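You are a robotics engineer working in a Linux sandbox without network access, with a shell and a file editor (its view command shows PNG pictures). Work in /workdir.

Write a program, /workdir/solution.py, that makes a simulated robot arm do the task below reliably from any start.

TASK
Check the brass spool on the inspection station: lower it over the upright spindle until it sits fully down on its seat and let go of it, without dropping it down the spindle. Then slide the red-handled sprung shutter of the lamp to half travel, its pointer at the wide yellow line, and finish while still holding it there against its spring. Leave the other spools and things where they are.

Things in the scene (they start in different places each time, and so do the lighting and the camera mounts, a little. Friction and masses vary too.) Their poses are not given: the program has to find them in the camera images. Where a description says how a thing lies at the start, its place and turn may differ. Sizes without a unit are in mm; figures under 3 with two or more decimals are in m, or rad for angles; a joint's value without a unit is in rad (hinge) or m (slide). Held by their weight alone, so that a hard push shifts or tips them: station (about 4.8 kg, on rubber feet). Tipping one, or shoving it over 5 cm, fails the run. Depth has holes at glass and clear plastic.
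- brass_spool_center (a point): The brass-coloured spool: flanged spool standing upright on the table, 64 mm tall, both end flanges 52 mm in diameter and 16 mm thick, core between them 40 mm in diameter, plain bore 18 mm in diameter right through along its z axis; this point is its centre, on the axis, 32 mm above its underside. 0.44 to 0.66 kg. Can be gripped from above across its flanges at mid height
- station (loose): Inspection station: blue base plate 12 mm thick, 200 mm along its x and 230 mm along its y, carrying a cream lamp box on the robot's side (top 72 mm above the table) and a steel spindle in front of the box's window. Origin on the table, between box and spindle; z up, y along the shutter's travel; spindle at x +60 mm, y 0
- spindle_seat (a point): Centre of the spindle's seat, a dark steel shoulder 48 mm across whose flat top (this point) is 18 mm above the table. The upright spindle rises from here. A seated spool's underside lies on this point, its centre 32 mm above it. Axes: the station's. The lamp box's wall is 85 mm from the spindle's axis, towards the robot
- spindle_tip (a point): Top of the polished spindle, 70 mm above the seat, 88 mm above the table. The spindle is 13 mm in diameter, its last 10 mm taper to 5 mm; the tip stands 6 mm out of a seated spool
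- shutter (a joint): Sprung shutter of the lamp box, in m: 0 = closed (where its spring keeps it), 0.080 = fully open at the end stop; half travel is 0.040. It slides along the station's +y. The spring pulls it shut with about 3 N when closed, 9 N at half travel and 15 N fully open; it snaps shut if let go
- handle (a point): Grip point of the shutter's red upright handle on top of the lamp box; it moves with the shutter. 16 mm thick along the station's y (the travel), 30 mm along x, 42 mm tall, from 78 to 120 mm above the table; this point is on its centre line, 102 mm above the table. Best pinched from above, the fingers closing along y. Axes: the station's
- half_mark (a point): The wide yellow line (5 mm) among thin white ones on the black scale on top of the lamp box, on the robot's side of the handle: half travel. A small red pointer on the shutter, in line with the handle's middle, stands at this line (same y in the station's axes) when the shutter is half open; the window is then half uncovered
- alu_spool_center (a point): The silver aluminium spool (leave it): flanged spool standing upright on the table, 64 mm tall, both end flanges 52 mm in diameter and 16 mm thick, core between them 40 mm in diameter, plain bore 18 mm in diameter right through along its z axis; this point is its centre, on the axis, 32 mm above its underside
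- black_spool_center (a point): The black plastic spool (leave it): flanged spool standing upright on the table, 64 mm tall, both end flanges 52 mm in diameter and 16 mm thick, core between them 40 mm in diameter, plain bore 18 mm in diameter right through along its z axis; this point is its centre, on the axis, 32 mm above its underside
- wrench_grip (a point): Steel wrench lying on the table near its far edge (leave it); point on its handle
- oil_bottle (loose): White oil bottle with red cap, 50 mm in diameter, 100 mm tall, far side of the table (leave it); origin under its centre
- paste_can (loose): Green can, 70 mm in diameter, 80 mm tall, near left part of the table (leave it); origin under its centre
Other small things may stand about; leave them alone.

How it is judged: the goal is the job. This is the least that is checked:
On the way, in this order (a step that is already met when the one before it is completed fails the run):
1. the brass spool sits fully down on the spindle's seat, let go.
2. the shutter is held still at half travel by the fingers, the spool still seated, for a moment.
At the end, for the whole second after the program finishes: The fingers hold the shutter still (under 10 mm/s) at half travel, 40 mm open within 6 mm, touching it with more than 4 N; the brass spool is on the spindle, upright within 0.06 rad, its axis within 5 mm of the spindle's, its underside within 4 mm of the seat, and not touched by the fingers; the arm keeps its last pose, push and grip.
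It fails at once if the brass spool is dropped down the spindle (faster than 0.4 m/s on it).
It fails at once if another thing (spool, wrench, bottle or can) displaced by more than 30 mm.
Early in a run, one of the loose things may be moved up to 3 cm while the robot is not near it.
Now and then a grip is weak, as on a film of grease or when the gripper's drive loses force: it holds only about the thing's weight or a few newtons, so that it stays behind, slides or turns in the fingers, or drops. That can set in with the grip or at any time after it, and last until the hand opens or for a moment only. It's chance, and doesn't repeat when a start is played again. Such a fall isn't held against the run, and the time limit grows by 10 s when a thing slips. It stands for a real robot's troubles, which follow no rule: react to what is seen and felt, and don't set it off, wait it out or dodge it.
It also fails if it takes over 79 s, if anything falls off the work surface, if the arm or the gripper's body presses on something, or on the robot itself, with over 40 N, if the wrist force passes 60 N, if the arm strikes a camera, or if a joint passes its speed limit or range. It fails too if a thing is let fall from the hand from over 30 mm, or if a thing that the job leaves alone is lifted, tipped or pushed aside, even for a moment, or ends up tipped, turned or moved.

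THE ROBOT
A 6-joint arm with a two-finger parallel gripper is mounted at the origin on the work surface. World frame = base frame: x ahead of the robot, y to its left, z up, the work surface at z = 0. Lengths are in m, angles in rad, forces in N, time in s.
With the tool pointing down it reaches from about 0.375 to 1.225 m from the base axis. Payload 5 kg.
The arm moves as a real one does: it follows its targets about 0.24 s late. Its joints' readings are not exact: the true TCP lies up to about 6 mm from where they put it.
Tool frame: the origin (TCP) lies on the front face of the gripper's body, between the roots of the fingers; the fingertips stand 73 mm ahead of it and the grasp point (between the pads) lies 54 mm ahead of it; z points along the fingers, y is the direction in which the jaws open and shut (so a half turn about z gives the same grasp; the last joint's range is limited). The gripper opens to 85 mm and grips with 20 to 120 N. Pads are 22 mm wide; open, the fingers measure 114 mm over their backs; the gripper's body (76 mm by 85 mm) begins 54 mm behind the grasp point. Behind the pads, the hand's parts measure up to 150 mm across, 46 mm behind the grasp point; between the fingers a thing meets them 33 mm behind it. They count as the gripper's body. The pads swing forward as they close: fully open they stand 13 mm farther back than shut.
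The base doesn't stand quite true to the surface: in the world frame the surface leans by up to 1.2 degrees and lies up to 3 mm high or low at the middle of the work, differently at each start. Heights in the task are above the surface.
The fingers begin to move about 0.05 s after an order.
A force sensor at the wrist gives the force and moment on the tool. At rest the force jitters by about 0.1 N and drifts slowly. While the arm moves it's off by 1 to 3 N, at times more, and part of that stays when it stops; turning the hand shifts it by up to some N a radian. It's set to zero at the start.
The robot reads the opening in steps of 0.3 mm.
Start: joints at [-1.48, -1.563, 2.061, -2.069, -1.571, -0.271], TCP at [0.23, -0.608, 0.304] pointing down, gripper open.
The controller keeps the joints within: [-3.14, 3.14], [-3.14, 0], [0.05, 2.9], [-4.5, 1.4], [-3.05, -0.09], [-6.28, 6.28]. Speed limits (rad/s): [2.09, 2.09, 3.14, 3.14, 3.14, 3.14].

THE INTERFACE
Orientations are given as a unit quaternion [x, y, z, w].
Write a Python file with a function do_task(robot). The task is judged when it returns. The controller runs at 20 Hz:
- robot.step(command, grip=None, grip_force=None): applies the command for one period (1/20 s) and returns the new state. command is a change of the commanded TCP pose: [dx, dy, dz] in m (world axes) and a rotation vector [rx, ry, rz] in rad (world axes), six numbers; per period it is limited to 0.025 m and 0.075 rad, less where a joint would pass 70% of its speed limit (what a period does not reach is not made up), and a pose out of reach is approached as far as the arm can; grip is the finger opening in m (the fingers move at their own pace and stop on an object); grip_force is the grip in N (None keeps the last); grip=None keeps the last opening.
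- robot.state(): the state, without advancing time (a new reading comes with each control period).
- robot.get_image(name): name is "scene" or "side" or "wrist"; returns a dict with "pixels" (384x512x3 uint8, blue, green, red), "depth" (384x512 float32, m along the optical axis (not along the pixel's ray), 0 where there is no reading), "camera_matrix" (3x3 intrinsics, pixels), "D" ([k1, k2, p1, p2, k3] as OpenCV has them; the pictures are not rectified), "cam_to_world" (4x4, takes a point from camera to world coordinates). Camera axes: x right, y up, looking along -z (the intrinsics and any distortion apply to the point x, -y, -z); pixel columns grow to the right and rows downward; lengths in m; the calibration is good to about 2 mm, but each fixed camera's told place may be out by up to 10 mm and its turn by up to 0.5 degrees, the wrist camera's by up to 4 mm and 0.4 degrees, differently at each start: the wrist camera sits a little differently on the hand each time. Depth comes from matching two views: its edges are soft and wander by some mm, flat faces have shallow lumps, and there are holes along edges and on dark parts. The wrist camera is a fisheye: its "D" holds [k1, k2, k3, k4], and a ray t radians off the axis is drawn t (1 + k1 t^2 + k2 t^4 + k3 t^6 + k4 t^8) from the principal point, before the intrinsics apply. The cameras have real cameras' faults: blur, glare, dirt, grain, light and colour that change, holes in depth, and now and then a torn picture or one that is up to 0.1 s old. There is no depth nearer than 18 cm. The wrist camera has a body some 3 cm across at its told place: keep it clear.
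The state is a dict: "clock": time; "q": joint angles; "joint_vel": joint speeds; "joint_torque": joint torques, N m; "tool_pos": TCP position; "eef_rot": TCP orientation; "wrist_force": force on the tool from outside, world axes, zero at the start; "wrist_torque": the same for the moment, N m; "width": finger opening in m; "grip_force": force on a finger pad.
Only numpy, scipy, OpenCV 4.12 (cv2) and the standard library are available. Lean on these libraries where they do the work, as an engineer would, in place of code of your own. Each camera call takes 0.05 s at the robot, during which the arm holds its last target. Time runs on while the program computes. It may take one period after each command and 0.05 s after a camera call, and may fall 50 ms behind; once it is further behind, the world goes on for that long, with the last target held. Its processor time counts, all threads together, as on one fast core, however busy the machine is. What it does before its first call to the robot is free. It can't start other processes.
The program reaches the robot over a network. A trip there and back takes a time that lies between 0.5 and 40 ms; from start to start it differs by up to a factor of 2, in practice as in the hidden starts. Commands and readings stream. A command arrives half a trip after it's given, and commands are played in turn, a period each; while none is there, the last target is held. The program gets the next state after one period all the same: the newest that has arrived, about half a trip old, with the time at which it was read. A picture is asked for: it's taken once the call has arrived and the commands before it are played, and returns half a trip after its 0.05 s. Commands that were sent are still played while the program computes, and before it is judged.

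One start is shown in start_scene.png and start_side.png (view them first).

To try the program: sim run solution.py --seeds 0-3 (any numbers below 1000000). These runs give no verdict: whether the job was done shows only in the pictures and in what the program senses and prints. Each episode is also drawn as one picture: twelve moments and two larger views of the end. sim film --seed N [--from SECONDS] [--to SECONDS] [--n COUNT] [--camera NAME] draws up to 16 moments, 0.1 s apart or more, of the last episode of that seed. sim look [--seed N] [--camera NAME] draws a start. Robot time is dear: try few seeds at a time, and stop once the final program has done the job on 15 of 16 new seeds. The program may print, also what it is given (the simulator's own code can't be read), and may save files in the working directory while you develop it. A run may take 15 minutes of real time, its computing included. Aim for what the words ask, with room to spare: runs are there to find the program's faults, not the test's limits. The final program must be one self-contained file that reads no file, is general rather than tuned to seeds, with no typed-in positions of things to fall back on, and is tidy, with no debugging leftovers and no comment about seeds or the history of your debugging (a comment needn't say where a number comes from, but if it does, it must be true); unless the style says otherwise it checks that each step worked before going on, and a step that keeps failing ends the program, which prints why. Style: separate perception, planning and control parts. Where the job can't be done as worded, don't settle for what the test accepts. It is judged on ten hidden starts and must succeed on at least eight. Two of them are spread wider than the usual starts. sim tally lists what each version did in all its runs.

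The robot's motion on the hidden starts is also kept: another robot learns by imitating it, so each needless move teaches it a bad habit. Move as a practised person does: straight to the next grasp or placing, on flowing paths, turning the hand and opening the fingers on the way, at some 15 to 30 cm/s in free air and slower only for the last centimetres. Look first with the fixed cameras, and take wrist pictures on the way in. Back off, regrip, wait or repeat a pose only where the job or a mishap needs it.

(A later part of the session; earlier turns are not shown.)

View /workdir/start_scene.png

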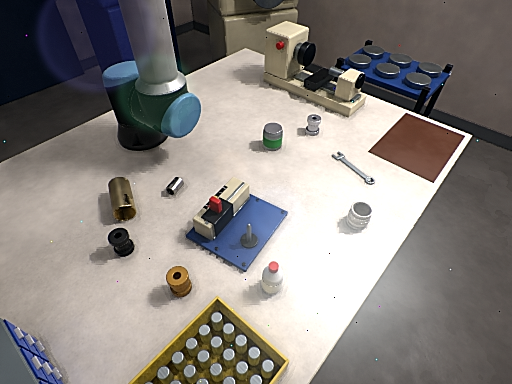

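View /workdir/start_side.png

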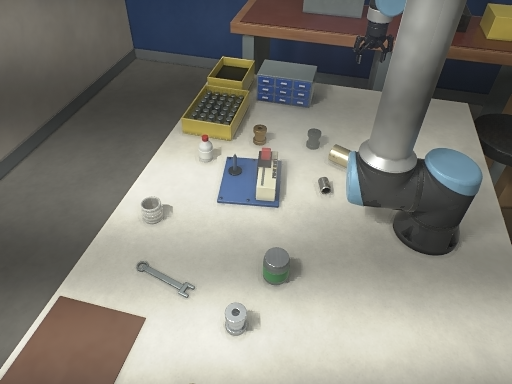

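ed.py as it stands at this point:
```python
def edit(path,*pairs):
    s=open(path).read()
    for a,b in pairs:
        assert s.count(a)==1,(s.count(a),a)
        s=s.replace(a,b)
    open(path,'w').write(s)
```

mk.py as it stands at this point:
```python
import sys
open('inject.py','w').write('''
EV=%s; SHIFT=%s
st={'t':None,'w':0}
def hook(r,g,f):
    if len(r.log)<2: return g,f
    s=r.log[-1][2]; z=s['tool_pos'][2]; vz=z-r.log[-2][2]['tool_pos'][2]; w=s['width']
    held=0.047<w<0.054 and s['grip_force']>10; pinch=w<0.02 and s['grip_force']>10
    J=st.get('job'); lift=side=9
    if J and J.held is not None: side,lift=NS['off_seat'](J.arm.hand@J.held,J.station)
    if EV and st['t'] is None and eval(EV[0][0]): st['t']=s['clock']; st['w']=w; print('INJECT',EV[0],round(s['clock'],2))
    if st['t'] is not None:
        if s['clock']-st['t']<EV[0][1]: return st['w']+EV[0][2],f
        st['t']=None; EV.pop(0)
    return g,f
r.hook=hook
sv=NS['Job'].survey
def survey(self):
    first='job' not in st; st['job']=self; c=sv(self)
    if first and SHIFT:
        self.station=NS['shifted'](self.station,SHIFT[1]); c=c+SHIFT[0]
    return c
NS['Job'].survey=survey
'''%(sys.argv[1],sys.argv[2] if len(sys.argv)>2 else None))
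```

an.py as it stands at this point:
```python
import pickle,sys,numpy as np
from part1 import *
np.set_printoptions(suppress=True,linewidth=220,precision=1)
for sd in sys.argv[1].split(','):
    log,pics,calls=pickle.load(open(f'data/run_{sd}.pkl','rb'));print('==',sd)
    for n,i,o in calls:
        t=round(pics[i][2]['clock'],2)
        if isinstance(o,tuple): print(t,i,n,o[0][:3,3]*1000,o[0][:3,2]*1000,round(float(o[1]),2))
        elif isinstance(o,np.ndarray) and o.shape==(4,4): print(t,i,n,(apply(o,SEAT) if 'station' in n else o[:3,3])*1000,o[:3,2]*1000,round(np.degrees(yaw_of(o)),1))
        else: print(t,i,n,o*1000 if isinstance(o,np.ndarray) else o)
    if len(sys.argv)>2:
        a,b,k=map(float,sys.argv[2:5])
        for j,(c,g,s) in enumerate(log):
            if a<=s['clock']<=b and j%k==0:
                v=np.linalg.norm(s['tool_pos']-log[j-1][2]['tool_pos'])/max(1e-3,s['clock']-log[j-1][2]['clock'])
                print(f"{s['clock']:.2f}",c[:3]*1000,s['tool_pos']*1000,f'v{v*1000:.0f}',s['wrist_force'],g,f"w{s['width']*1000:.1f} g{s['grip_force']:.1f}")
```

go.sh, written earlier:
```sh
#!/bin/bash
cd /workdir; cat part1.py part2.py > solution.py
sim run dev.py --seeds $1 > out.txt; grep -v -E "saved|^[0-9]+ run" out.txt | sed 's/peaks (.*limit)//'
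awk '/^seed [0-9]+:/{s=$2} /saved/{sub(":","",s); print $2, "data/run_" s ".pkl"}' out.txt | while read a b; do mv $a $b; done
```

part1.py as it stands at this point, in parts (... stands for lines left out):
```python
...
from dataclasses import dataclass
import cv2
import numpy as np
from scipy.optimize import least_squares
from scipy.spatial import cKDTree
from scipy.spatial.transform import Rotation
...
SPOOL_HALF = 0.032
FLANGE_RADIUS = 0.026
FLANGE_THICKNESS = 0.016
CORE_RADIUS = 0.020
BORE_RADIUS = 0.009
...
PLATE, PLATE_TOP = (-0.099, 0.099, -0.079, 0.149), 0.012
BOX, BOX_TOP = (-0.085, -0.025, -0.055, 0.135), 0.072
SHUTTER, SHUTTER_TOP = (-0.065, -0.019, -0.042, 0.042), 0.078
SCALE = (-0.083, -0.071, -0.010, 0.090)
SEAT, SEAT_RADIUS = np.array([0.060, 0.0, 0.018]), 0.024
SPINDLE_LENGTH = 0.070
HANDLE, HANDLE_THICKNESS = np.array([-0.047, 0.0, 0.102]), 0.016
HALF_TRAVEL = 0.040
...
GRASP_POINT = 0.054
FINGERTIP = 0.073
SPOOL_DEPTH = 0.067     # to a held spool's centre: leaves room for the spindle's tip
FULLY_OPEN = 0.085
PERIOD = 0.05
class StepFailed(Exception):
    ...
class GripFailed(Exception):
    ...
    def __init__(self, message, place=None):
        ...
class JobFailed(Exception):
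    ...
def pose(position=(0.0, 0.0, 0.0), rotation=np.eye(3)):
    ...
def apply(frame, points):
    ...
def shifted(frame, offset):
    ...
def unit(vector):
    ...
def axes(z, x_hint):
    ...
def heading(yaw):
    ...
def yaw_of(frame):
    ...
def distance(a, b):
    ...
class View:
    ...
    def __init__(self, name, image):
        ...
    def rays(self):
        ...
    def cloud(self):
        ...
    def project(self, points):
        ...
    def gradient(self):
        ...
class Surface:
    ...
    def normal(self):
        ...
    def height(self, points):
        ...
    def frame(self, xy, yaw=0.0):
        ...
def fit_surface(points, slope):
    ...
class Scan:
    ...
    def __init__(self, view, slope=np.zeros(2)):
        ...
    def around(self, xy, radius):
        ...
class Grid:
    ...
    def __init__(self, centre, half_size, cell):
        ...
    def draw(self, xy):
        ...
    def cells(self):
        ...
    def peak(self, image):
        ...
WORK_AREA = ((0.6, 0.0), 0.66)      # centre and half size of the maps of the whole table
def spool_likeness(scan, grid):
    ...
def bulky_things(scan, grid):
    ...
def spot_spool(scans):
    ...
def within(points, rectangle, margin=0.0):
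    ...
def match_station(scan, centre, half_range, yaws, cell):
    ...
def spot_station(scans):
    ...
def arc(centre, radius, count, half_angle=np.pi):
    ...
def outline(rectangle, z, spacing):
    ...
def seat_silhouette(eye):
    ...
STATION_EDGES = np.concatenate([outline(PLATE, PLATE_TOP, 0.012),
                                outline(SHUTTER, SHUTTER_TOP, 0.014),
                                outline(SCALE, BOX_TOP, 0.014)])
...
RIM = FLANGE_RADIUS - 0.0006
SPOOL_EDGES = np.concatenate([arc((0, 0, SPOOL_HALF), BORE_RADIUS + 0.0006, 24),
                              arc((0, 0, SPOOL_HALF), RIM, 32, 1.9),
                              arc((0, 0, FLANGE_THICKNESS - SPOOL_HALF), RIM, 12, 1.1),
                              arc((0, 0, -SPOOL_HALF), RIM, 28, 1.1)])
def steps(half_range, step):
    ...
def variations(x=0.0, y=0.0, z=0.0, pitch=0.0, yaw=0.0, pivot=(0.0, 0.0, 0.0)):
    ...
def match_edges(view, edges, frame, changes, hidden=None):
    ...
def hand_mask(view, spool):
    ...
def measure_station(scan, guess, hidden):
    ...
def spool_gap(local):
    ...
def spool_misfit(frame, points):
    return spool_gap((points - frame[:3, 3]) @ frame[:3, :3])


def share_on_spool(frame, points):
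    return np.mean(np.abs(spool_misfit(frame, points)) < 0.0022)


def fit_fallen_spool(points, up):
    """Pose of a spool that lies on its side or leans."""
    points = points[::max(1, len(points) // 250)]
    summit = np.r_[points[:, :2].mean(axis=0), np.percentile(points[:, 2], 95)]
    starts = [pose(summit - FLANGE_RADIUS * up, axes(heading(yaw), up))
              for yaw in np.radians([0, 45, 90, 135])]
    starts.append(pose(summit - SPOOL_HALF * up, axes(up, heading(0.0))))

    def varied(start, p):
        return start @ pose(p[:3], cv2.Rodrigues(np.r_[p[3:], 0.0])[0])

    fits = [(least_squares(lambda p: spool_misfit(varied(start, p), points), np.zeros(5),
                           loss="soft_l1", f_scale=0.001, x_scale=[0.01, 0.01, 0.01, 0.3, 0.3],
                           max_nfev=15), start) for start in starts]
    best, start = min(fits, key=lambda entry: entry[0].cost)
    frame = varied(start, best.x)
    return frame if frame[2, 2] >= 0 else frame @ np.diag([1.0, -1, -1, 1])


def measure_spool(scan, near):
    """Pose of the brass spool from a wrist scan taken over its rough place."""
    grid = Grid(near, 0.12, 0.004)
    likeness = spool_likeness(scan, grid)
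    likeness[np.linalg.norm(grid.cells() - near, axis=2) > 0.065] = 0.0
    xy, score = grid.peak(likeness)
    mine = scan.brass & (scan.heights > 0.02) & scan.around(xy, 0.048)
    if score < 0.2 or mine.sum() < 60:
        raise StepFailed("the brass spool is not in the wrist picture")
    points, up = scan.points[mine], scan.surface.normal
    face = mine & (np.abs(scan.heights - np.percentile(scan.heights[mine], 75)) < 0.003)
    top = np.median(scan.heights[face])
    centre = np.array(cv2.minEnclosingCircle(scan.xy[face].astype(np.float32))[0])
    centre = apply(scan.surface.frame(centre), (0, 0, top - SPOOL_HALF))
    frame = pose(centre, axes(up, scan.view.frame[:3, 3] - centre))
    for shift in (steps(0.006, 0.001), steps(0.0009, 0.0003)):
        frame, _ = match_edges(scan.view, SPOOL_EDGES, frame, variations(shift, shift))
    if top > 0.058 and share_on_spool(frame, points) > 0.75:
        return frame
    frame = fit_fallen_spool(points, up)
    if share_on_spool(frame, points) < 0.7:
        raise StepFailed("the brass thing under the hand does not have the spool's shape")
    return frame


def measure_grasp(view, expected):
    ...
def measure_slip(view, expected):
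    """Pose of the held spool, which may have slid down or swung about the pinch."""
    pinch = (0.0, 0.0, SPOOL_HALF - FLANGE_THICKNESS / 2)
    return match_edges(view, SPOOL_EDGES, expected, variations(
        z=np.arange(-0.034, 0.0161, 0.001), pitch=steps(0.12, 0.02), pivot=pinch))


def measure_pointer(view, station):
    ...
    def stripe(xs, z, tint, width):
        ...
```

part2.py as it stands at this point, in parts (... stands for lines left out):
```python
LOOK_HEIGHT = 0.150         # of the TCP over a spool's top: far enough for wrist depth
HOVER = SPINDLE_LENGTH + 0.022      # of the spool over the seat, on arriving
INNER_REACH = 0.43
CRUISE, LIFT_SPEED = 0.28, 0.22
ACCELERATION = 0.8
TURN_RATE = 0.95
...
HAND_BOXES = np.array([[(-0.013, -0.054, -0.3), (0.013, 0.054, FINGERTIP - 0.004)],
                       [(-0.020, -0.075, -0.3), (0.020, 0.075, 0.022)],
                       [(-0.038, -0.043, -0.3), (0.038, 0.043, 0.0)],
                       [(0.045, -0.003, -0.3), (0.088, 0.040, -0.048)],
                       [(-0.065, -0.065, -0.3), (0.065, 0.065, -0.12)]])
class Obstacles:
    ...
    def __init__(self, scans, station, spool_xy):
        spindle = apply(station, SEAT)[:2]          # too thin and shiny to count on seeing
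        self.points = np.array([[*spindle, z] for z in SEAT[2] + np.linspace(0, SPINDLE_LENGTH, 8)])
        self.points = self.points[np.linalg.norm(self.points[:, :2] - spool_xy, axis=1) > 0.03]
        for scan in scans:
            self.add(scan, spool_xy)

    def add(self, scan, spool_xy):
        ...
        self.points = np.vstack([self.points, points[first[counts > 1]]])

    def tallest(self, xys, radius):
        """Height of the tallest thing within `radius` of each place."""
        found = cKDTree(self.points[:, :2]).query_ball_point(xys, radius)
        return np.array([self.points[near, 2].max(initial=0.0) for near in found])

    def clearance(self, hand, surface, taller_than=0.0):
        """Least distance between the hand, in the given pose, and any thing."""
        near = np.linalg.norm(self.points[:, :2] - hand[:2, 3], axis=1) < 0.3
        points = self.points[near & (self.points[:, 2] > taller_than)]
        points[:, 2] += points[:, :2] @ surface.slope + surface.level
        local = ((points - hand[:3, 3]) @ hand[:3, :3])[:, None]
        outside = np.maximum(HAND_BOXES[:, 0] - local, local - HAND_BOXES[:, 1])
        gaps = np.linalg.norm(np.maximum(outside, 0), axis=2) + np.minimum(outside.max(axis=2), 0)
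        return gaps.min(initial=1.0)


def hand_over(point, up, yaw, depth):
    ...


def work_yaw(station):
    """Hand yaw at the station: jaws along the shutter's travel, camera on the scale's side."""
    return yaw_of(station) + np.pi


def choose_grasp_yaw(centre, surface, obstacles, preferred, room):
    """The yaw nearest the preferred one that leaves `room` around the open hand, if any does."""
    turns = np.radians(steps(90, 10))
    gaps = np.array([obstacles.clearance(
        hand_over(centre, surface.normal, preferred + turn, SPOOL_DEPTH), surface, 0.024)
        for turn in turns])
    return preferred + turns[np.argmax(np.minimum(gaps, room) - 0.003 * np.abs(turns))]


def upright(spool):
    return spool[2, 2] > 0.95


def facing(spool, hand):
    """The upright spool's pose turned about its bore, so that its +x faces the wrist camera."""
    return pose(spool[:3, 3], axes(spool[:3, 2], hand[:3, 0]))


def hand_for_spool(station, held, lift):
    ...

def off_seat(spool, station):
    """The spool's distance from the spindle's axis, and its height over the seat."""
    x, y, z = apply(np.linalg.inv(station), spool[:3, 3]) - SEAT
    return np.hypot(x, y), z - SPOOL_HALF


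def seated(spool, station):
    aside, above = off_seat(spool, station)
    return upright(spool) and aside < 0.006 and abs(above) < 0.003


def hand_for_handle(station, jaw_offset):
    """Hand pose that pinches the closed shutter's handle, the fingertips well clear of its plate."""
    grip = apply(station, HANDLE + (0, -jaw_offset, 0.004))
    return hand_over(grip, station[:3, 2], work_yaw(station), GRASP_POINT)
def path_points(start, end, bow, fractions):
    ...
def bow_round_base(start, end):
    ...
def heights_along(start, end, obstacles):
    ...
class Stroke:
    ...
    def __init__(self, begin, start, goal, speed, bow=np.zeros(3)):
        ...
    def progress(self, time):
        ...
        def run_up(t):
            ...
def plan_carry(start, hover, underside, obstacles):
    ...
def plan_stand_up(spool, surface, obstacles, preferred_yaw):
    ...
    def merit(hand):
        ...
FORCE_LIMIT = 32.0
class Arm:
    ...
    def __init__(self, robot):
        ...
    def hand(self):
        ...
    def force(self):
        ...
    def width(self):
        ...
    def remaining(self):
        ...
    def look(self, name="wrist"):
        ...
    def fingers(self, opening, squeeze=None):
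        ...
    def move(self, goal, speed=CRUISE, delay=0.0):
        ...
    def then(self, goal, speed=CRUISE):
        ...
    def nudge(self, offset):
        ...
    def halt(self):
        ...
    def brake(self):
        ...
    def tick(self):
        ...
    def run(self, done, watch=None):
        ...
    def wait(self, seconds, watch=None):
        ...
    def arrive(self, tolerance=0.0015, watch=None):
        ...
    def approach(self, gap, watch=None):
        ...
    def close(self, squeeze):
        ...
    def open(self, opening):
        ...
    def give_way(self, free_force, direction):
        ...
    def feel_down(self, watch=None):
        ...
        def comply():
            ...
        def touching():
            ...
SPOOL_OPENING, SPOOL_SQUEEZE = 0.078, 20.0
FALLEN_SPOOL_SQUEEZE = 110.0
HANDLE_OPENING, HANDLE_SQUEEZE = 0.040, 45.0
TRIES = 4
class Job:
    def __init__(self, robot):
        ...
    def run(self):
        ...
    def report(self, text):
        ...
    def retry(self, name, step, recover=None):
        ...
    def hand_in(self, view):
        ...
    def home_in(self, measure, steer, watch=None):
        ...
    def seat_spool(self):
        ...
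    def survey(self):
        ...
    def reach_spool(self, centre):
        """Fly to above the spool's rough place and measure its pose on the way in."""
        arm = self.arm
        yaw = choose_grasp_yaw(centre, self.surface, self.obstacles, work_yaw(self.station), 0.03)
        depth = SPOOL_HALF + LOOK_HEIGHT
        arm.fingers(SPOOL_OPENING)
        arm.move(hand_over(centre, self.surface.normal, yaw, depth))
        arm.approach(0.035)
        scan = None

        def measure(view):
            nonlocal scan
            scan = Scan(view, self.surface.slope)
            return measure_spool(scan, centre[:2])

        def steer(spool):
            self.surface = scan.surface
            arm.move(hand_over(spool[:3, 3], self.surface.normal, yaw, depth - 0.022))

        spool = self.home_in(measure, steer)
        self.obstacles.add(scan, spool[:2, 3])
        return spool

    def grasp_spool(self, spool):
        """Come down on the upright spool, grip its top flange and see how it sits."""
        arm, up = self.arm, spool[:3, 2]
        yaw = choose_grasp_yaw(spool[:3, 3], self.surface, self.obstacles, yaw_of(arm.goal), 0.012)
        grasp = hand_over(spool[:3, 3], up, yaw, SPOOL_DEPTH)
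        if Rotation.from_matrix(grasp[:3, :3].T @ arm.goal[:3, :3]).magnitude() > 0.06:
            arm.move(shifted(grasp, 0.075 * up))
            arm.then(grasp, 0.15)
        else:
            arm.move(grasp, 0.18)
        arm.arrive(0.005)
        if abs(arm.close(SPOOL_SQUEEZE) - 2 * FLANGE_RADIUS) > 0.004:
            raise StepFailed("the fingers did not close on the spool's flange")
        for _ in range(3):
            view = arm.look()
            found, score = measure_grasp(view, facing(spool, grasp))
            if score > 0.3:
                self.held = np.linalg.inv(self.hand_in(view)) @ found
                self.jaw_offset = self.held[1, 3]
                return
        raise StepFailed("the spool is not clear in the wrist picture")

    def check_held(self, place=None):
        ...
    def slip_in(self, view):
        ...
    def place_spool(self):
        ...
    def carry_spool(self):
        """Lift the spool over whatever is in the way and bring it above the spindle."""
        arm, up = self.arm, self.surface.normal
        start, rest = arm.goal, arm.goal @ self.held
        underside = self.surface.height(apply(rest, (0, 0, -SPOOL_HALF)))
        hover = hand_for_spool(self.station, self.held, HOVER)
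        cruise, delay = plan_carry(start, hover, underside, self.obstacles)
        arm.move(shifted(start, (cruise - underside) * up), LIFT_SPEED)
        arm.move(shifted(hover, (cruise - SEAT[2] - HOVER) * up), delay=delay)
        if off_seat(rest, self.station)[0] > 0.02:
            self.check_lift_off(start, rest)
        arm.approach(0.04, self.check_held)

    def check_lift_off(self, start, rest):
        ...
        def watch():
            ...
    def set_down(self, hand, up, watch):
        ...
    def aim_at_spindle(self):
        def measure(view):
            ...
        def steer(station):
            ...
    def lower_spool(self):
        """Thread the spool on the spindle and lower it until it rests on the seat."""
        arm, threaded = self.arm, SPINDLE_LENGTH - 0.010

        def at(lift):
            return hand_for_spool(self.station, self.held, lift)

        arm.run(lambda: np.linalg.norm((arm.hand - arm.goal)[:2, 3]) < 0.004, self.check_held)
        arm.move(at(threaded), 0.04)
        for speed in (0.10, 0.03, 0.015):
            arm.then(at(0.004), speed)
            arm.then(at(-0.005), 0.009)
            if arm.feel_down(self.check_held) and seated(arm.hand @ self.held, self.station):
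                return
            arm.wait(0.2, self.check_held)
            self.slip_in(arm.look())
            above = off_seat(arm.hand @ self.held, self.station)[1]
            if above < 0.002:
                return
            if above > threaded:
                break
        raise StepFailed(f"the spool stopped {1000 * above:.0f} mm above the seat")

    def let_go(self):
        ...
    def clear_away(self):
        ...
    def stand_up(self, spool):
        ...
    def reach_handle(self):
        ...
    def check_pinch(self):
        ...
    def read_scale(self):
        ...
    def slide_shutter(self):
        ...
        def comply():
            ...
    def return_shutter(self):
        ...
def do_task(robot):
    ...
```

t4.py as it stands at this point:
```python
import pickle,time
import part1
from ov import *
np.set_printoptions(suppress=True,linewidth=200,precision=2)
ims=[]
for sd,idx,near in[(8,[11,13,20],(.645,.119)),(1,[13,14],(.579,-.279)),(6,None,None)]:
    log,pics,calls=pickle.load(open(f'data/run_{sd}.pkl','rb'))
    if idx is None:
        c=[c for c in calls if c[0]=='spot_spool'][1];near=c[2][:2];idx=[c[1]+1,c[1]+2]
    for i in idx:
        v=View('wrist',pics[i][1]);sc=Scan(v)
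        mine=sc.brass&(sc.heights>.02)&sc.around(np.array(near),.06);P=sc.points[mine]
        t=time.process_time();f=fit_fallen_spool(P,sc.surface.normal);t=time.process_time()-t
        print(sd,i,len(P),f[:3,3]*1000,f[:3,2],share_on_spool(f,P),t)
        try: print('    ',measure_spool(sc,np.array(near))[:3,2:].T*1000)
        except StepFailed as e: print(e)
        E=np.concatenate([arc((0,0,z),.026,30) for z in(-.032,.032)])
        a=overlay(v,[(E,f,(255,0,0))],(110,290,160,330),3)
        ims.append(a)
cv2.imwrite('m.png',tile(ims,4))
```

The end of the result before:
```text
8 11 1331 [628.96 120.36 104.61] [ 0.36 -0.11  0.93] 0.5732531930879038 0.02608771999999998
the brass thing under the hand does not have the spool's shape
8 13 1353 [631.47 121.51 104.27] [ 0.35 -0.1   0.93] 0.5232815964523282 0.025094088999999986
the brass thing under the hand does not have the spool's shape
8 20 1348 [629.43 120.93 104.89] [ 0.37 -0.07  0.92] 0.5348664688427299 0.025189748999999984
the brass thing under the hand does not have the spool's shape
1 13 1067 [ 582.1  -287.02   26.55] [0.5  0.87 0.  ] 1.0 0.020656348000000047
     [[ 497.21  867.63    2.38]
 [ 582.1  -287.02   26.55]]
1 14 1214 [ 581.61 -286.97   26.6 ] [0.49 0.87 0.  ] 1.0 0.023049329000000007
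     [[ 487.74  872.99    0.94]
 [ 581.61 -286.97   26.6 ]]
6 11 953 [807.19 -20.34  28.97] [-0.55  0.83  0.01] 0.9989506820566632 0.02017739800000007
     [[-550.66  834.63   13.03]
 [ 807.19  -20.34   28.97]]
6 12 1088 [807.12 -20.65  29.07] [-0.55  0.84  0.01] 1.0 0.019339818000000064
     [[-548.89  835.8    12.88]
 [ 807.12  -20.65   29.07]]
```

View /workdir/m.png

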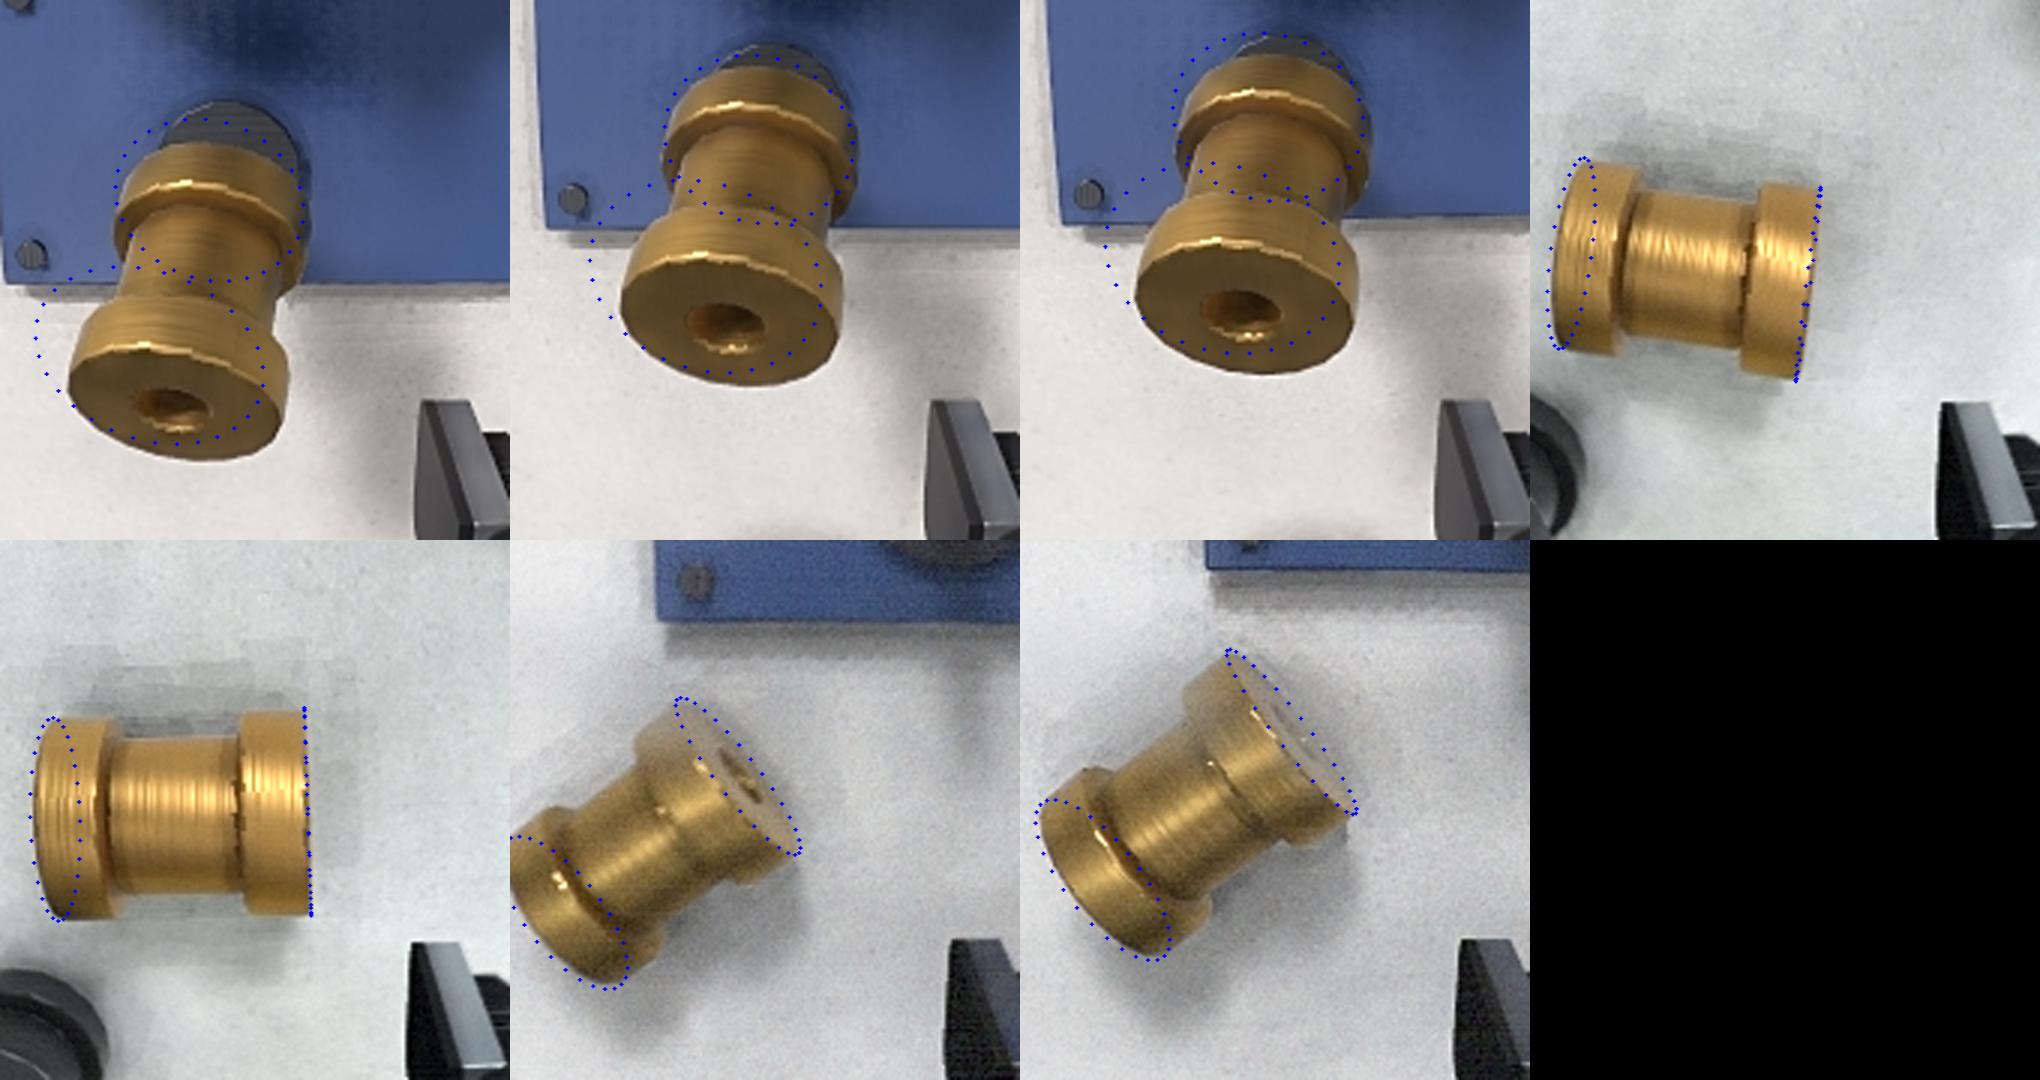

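```bash
cd /workdir; python3 - <<'E'
from ed import edit
edit('part1.py',
("def fit_fallen_spool(points, up):","def fit_fallen_spool(points, eye):"),
("""    summit = np.r_[points[:, :2].mean(axis=0), np.percentile(points[:, 2], 95)]
    starts = [pose(summit - FLANGE_RADIUS * up, axes(heading(yaw), up))
              for yaw in np.radians([0, 45, 90, 135])]
    starts.append(pose(summit - SPOOL_HALF * up, axes(up, heading(0.0))))
""","""    middle = points.mean(axis=0)
    centre = middle + CORE_RADIUS * unit(middle - eye)
    bores = [heading(yaw) for yaw in np.radians([0, 45, 90, 135])]
    bores += [heading(yaw) + (0, 0, 1.5) for yaw in np.radians(np.arange(0, 360, 60))]
    starts = [pose(centre, axes(bore, np.array([0.0, 0.0, 1.0]))) for bore in bores]
"""),
("fit_fallen_spool(points, up)","fit_fallen_spool(points, scan.view.frame[:3, 3])"),
("""    return match_edges(view, SPOOL_EDGES, expected, variations(
        z=np.arange(-0.034, 0.0161, 0.001), pitch=steps(0.12, 0.02), pivot=pinch))
""","""    frame, score = match_edges(view, SPOOL_EDGES, expected, variations(
        z=np.arange(-0.034, 0.0161, 0.001), pitch=steps(0.12, 0.02), pivot=pinch))
    if distance(frame, expected) < 0.002:
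        return frame, score
    return match_edges(view, SPOOL_EDGES, frame, variations(
        steps(0.0024, 0.0004), steps(0.0012, 0.0004), steps(0.005, 0.001)))
"""))
edit('part2.py',
("""        self.points = self.points[np.linalg.norm(self.points[:, :2] - spool_xy, axis=1) > 0.03]
""",""),
('''    def clearance(self, hand, surface, taller_than=0.0):
        """Least distance between the hand, in the given pose, and any thing."""
        near = np.linalg.norm(self.points[:, :2] - hand[:2, 3], axis=1) < 0.3
        points = self.points[near & (self.points[:, 2] > taller_than)]
''','''    def clearance(self, hand, surface, taller_than=0.0):
        """Least distance between the hand, in the given pose, and any thing beside its grasp."""
        away = np.linalg.norm(self.points[:, :2] - apply(hand, (0, 0, SPOOL_DEPTH))[:2], axis=1)
        points = self.points[(away > FLANGE_RADIUS) & (away < 0.3) & (self.points[:, 2] > taller_than)]
'''),
("def choose_grasp_yaw(centre, surface, obstacles, preferred, room):","def choose_grasp_yaw(centre, bore, surface, obstacles, preferred, room):"),
("hand_over(centre, surface.normal, preferred + turn","hand_over(centre, bore, preferred + turn"),
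("yaw = choose_grasp_yaw(centre, self.surface, self.obstacles, work_yaw(self.station), 0.03)","yaw = choose_grasp_yaw(centre, self.surface.normal, self.surface, self.obstacles,\n                               work_yaw(self.station), 0.03)"),
("yaw = choose_grasp_yaw(spool[:3, 3], self.surface, self.obstacles, yaw_of(arm.goal), 0.012)","yaw = choose_grasp_yaw(spool[:3, 3], up, self.surface, self.obstacles,\n                               yaw_of(arm.goal), 0.012)"),
("""def upright(spool):
    return spool[2, 2] > 0.95
""",'''def upright(spool):
    """Whether the spool is near enough to standing to be gripped along its bore."""
    return spool[2, 2] > 0.7
'''),
("""def seated(spool, station):
    aside, above = off_seat(spool, station)
    return upright(spool) and aside < 0.006 and abs(above) < 0.003
""","""def seated(spool, station, slack=0.005):
    aside, above = off_seat(spool, station)
    return spool[:3, 2] @ station[:3, 2] > 0.99 and aside < 0.006 and abs(above) < slack
"""),
("[0] > 0.02:\n            self.check_lift","[0] > 0.04:\n            self.check_lift"),
("""        for speed in (0.10, 0.03, 0.015):
            arm.then(at(0.004), speed)
            arm.then(at(-0.005), 0.009)
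            if arm.feel_down(self.check_held) and seated(arm.hand @ self.held, self.station):
                return
            arm.wait(0.2, self.check_held)
            self.slip_in(arm.look())
            above = off_seat(arm.hand @ self.held, self.station)[1]
            if above < 0.002:
                return
            if above > threaded:
                break
        raise StepFailed(f"the spool stopped {1000 * above:.0f} mm above the seat")
""","""        for speed, slack in ((0.10, 0.003), (0.03, 0.005), (0.015, 0.005)):
            if above() > 0.004:
                arm.then(at(0.004), speed)
            arm.then(at(-0.006), 0.009)
            if arm.feel_down(self.check_held) and seated(arm.hand @ self.held, self.station, slack):
                return
            arm.wait(0.3, self.check_held)
            self.slip_in(arm.look())
            if above() > threaded:
                break
        if not seated(arm.hand @ self.held, self.station):
            raise StepFailed(f"the spool stopped {1000 * above():.0f} mm above the seat")
"""),
("""        arm.run(lambda: np.linalg.norm((arm.hand""","""        def above():
            return off_seat(arm.hand @ self.held, self.station)[1]

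        arm.run(lambda: np.linalg.norm((arm.hand"""),
)
E
sed -i 's/fit_fallen_spool(P,sc.surface.normal)/fit_fallen_spool(P,v.frame[:3,3])/' t4.py; OMP_NUM_THREADS=1 python3 t4.py
./go.sh 8-8
python3 mk.py "[('held and vz>0.001',0.07,0.0012),('held and side<.004 and lift<.055',0.18,0.004)]"; ./go.sh 4-4
```

```text
8 11 1331 [637.15 124.92  99.98] [ 0.57 -0.05  0.82] 1.0 0.05551342100000001
     [[573.73 -46.37 817.73]
 [637.15 124.92  99.98]]
8 13 1353 [637.19 125.89  99.86] [ 0.57 -0.03  0.82] 1.0 0.05159706000000008
     [[574.1  -29.6  818.25]
 [637.19 125.89  99.86]]
8 20 1348 [637.27 125.34  99.9 ] [ 0.57 -0.04  0.82] 1.0 0.049600478999999975
     [[572.93 -40.32 818.61]
 [637.27 125.34  99.9 ]]
1 13 1067 [ 582.1  -287.02   26.55] [0.5  0.87 0.  ] 1.0 0.048526119000000034
     [[ 497.21  867.63    2.38]
 [ 582.1  -287.02   26.55]]
1 14 1214 [ 581.61 -286.97   26.6 ] [0.49 0.87 0.  ] 1.0 0.05158598000000003
     [[ 487.74  872.99    0.94]
 [ 581.61 -286.97   26.6 ]]
6 11 953 [807.19 -20.34  28.97] [-0.55  0.83  0.01] 0.9989506820566632 0.05265857100000004
     [[-550.66  834.63   13.03]
 [ 807.19  -20.34   28.97]]
6 12 1088 [807.12 -20.65  29.07] [-0.55  0.84  0.01] 1.0 0.05113310999999987
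     [[-548.89  835.8    12.88]
 [ 807.12  -20.65   29.07]]
seed 8: ran (16.12 s, 0.19 s of it while the program computed)
  : {'wrist_N': 12.04, 'joint_speed': 0.45}
  printed:
      4.5 s  the spool has slid 16 mm in the fingers
      4.6 s  seating the spool, try 1: the spool slipped out of the fingers
    INJECT ('held and side<.025', 0.18, 0.004) 9.14
      9.5 s  seating the spool, try 2: the spool slipped out of the fingers
     11.2 s  the spool is seated
     14.3 s  holding the shutter, its pointer -0.4 mm from the yellow line
seed 8 drawn, picture: /workdir/pics/film_36_8.png
seed 4: ran (18.4 s, 0.13 s of it while the program computed)
  : {'wrist_N': 20.18, 'joint_speed': 0.41}
  printed:
    INJECT ('held and vz>0.001', 0.07, 0.0012) 4.76
      4.9 s  the spool has slid 8 mm in the fingers
      5.3 s  the spool has slid 28 mm in the fingers
      6.7 s  seating the spool, try 1: the spool slid at lift-off and was set back
    INJECT ('held and side<.004 and lift<.055', 0.18, 0.004) 11.73
    12.03 [660.6 -84.2 143.7] [-5.7  1.3 29.7] 0.0518
     12.3 s  the spool has slid 27 mm in the fingers
     13.4 s  the spool is seated
     16.6 s  holding the shutter, its pointer -0.5 mm from the yellow line
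seed 4 drawn, picture: /workdir/pics/film_37_4.png
```

```bash
cd /workdir; python3 mk.py "[('held and side<.025',0.18,0.004)]" "[(.03,0,0),(.03,0,0)]"; ./go.sh 8-8;  python3 mk.py "[('held and side<.03',0.18,0.004)]"; ./go.sh 9-10
```

```text
seed 8: ran (13.4 s, 0.14 s of it while the program computed)
  : {'wrist_N': 13.05, 'joint_speed': 0.45}
  printed:
    INJECT ('held and side<.025', 0.18, 0.004) 6.47
      6.8 s  seating the spool, try 1: the spool slipped out of the fingers
      8.4 s  the spool is seated
     11.6 s  holding the shutter, its pointer -0.3 mm from the yellow line
seed 8 drawn, picture: /workdir/pics/film_38_8.png
seed 9: ran (10.86 s, 0.37 s of it while the program computed)
  : {'wrist_N': 16.37, 'joint_speed': 0.38}
  printed:
    INJECT ('held and side<.03', 0.18, 0.004) 6.22
      6.5 s  the spool has slid 39 mm in the fingers
      6.6 s  seating the spool, try 1: the spool slipped out of the fingers
      8.9 s  the spool lies on its side
    Stopped: the spool has fallen where the hand has no room to stand it up
seed 10: ran (13.49 s, 0.38 s of it while the program computed)
  : {'wrist_N': 10.8, 'joint_speed': 0.39}
  printed:
      4.8 s  the spool has slid 19 mm in the fingers
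      4.9 s  seating the spool, try 1: the spool slipped out of the fingers
      9.2 s  the spool has slid 2 mm in the fingers
    INJECT ('held and side<.03', 0.18, 0.004) 9.1
      9.3 s  the spool has slid 31 mm in the fingers
      9.5 s  seating the spool, try 2: the spool slipped out of the fingers
     11.6 s  the spool lies on its side
    Stopped: the spool has fallen where the hand has no room to stand it up
seed 9 drawn, picture: /workdir/pics/film_40_9.png
seed 10 drawn, picture: /workdir/pics/film_40_10.png
```

View /workdir/pics/film_40_9.png

View /workdir/pics/film_40_10.png

```bash
cd /workdir; python3 an.py 9,10 | grep -E "==|station|spool"
```

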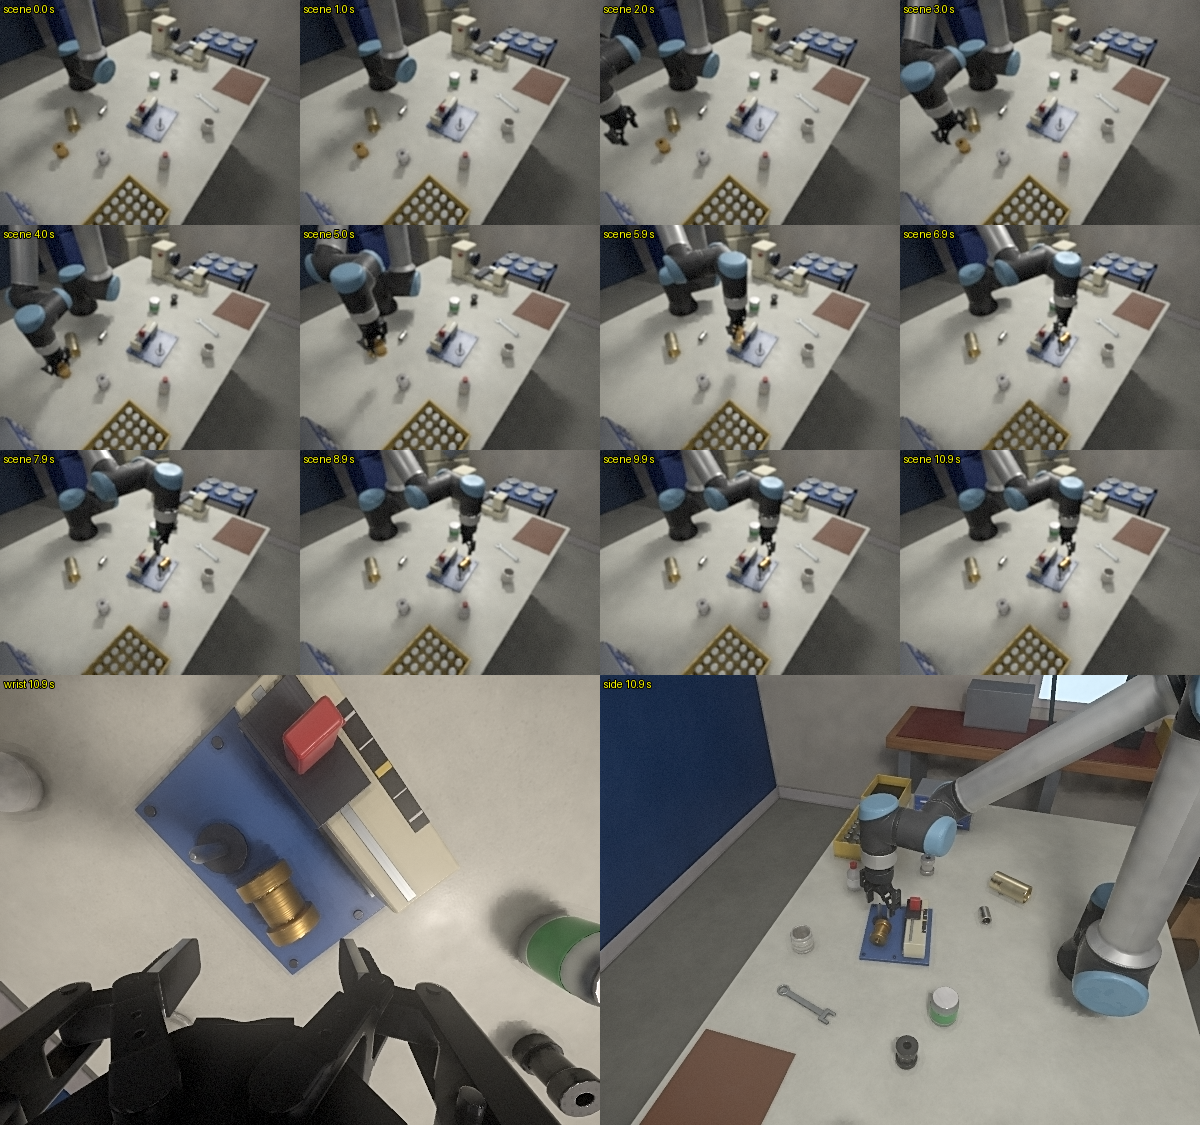

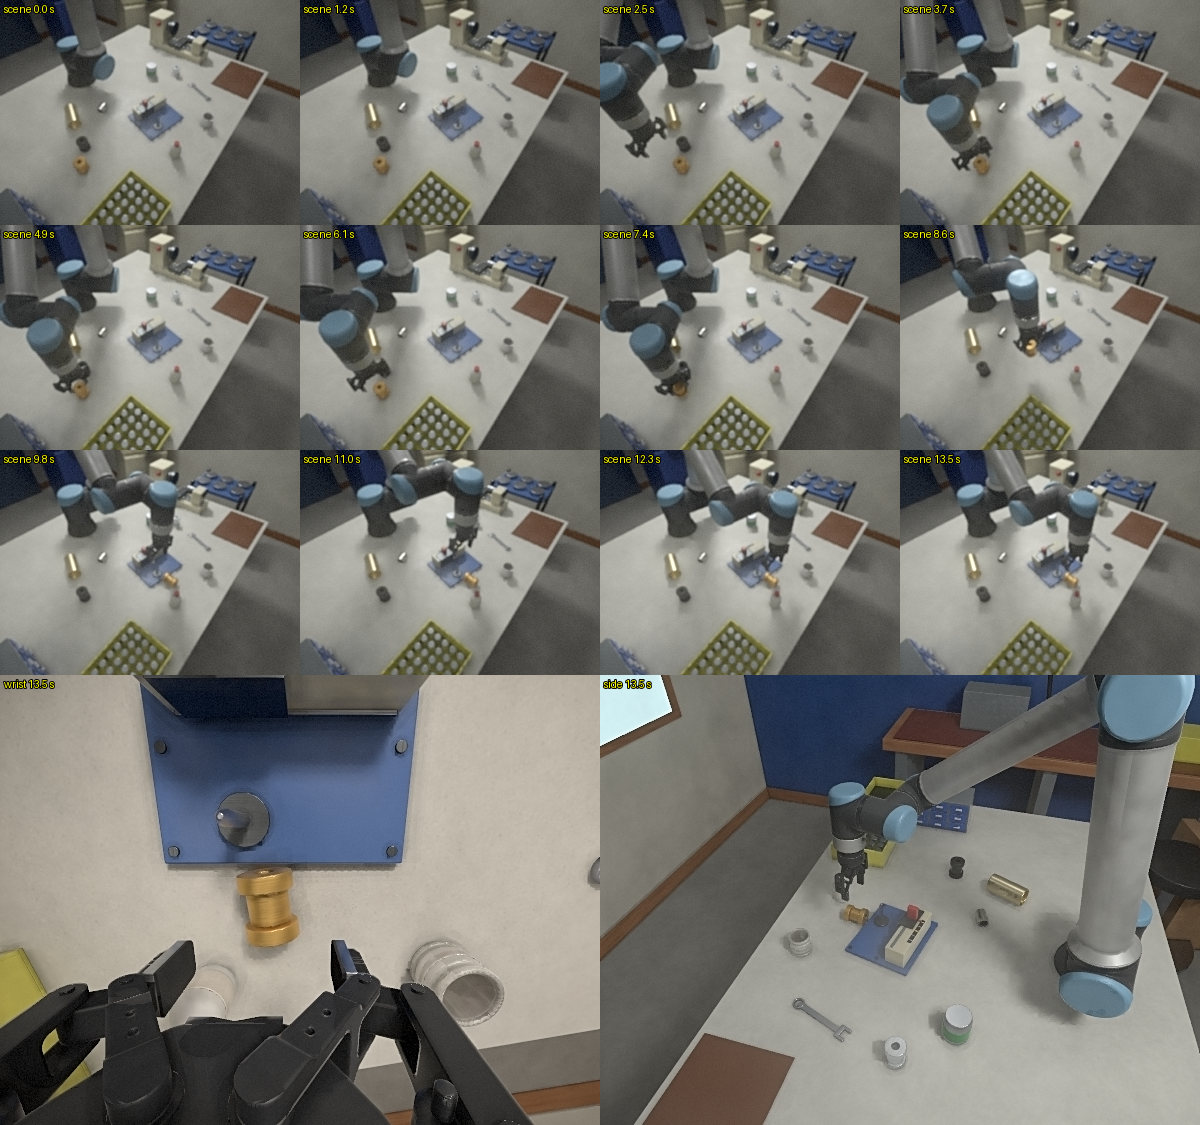

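```text
== 9
0.16 2 spot_station [628.1  25.5  10.1] [ 13.4   0.  999.9] 11.0
0.16 2 spot_spool [ 377.7 -376.4   64. ]
2.36 3 measure_spool [ 362.6 -369.6   39.2] [   7.1    5.7 1000. ] -147.7
2.56 4 measure_spool [ 362.8 -369.2   39.1] [   7.2    5.  1000. ] -165.5
6.27 7 measure_station [632.   14.   19.4] [ 11.4  -2.3 999.9] 8.5
6.47 8 measure_station [630.9  14.1  19.3] [ 11.9  -2.5 999.9] 8.7
7.53 10 spot_spool [607.   90.3  59.5]
8.69 11 measure_spool [607.3  82.4  38.4] [-31.4 999.5   0.7] -89.1
8.95 12 measure_spool [607.1  81.9  38.2] [  -4.  1000.     1.7] -67.4
== 10
0.16 2 spot_station [642.1  -0.7  17. ] [ 13.  -12.7 999.8] -11.0
0.16 2 spot_spool [ 514.1 -375.3   64.5]
2.83 3 measure_spool [ 516.4 -395.3   30.8] [   3.    -7.6 1000. ] 166.4
3.02 4 measure_spool [ 515.9 -395.7   30.7] [   3.5   -7.7 1000. ] 147.9
5.43 7 measure_spool [ 516.2 -396.4   30.7] [   4.    -7.9 1000. ] 150.5
5.64 8 measure_spool [ 516.7 -396.2   30.7] [   4.3   -8.2 1000. ] 155.0
9.15 11 measure_station [627.8  -7.4  18. ] [  7.4 -12.7 999.9] -13.4
9.35 12 measure_station [627.7  -7.4  17.8] [  7.7 -12.9 999.9] -13.0
10.51 14 spot_spool [705.7  15.9  48.1]
11.32 15 measure_spool [708.1  -3.5  24.2] [-994.4  105.5    6.5] -3.0
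11.58 16 measure_spool [707.9  -3.4  24.3] [-994.3  105.8   11.9] 19.5
```

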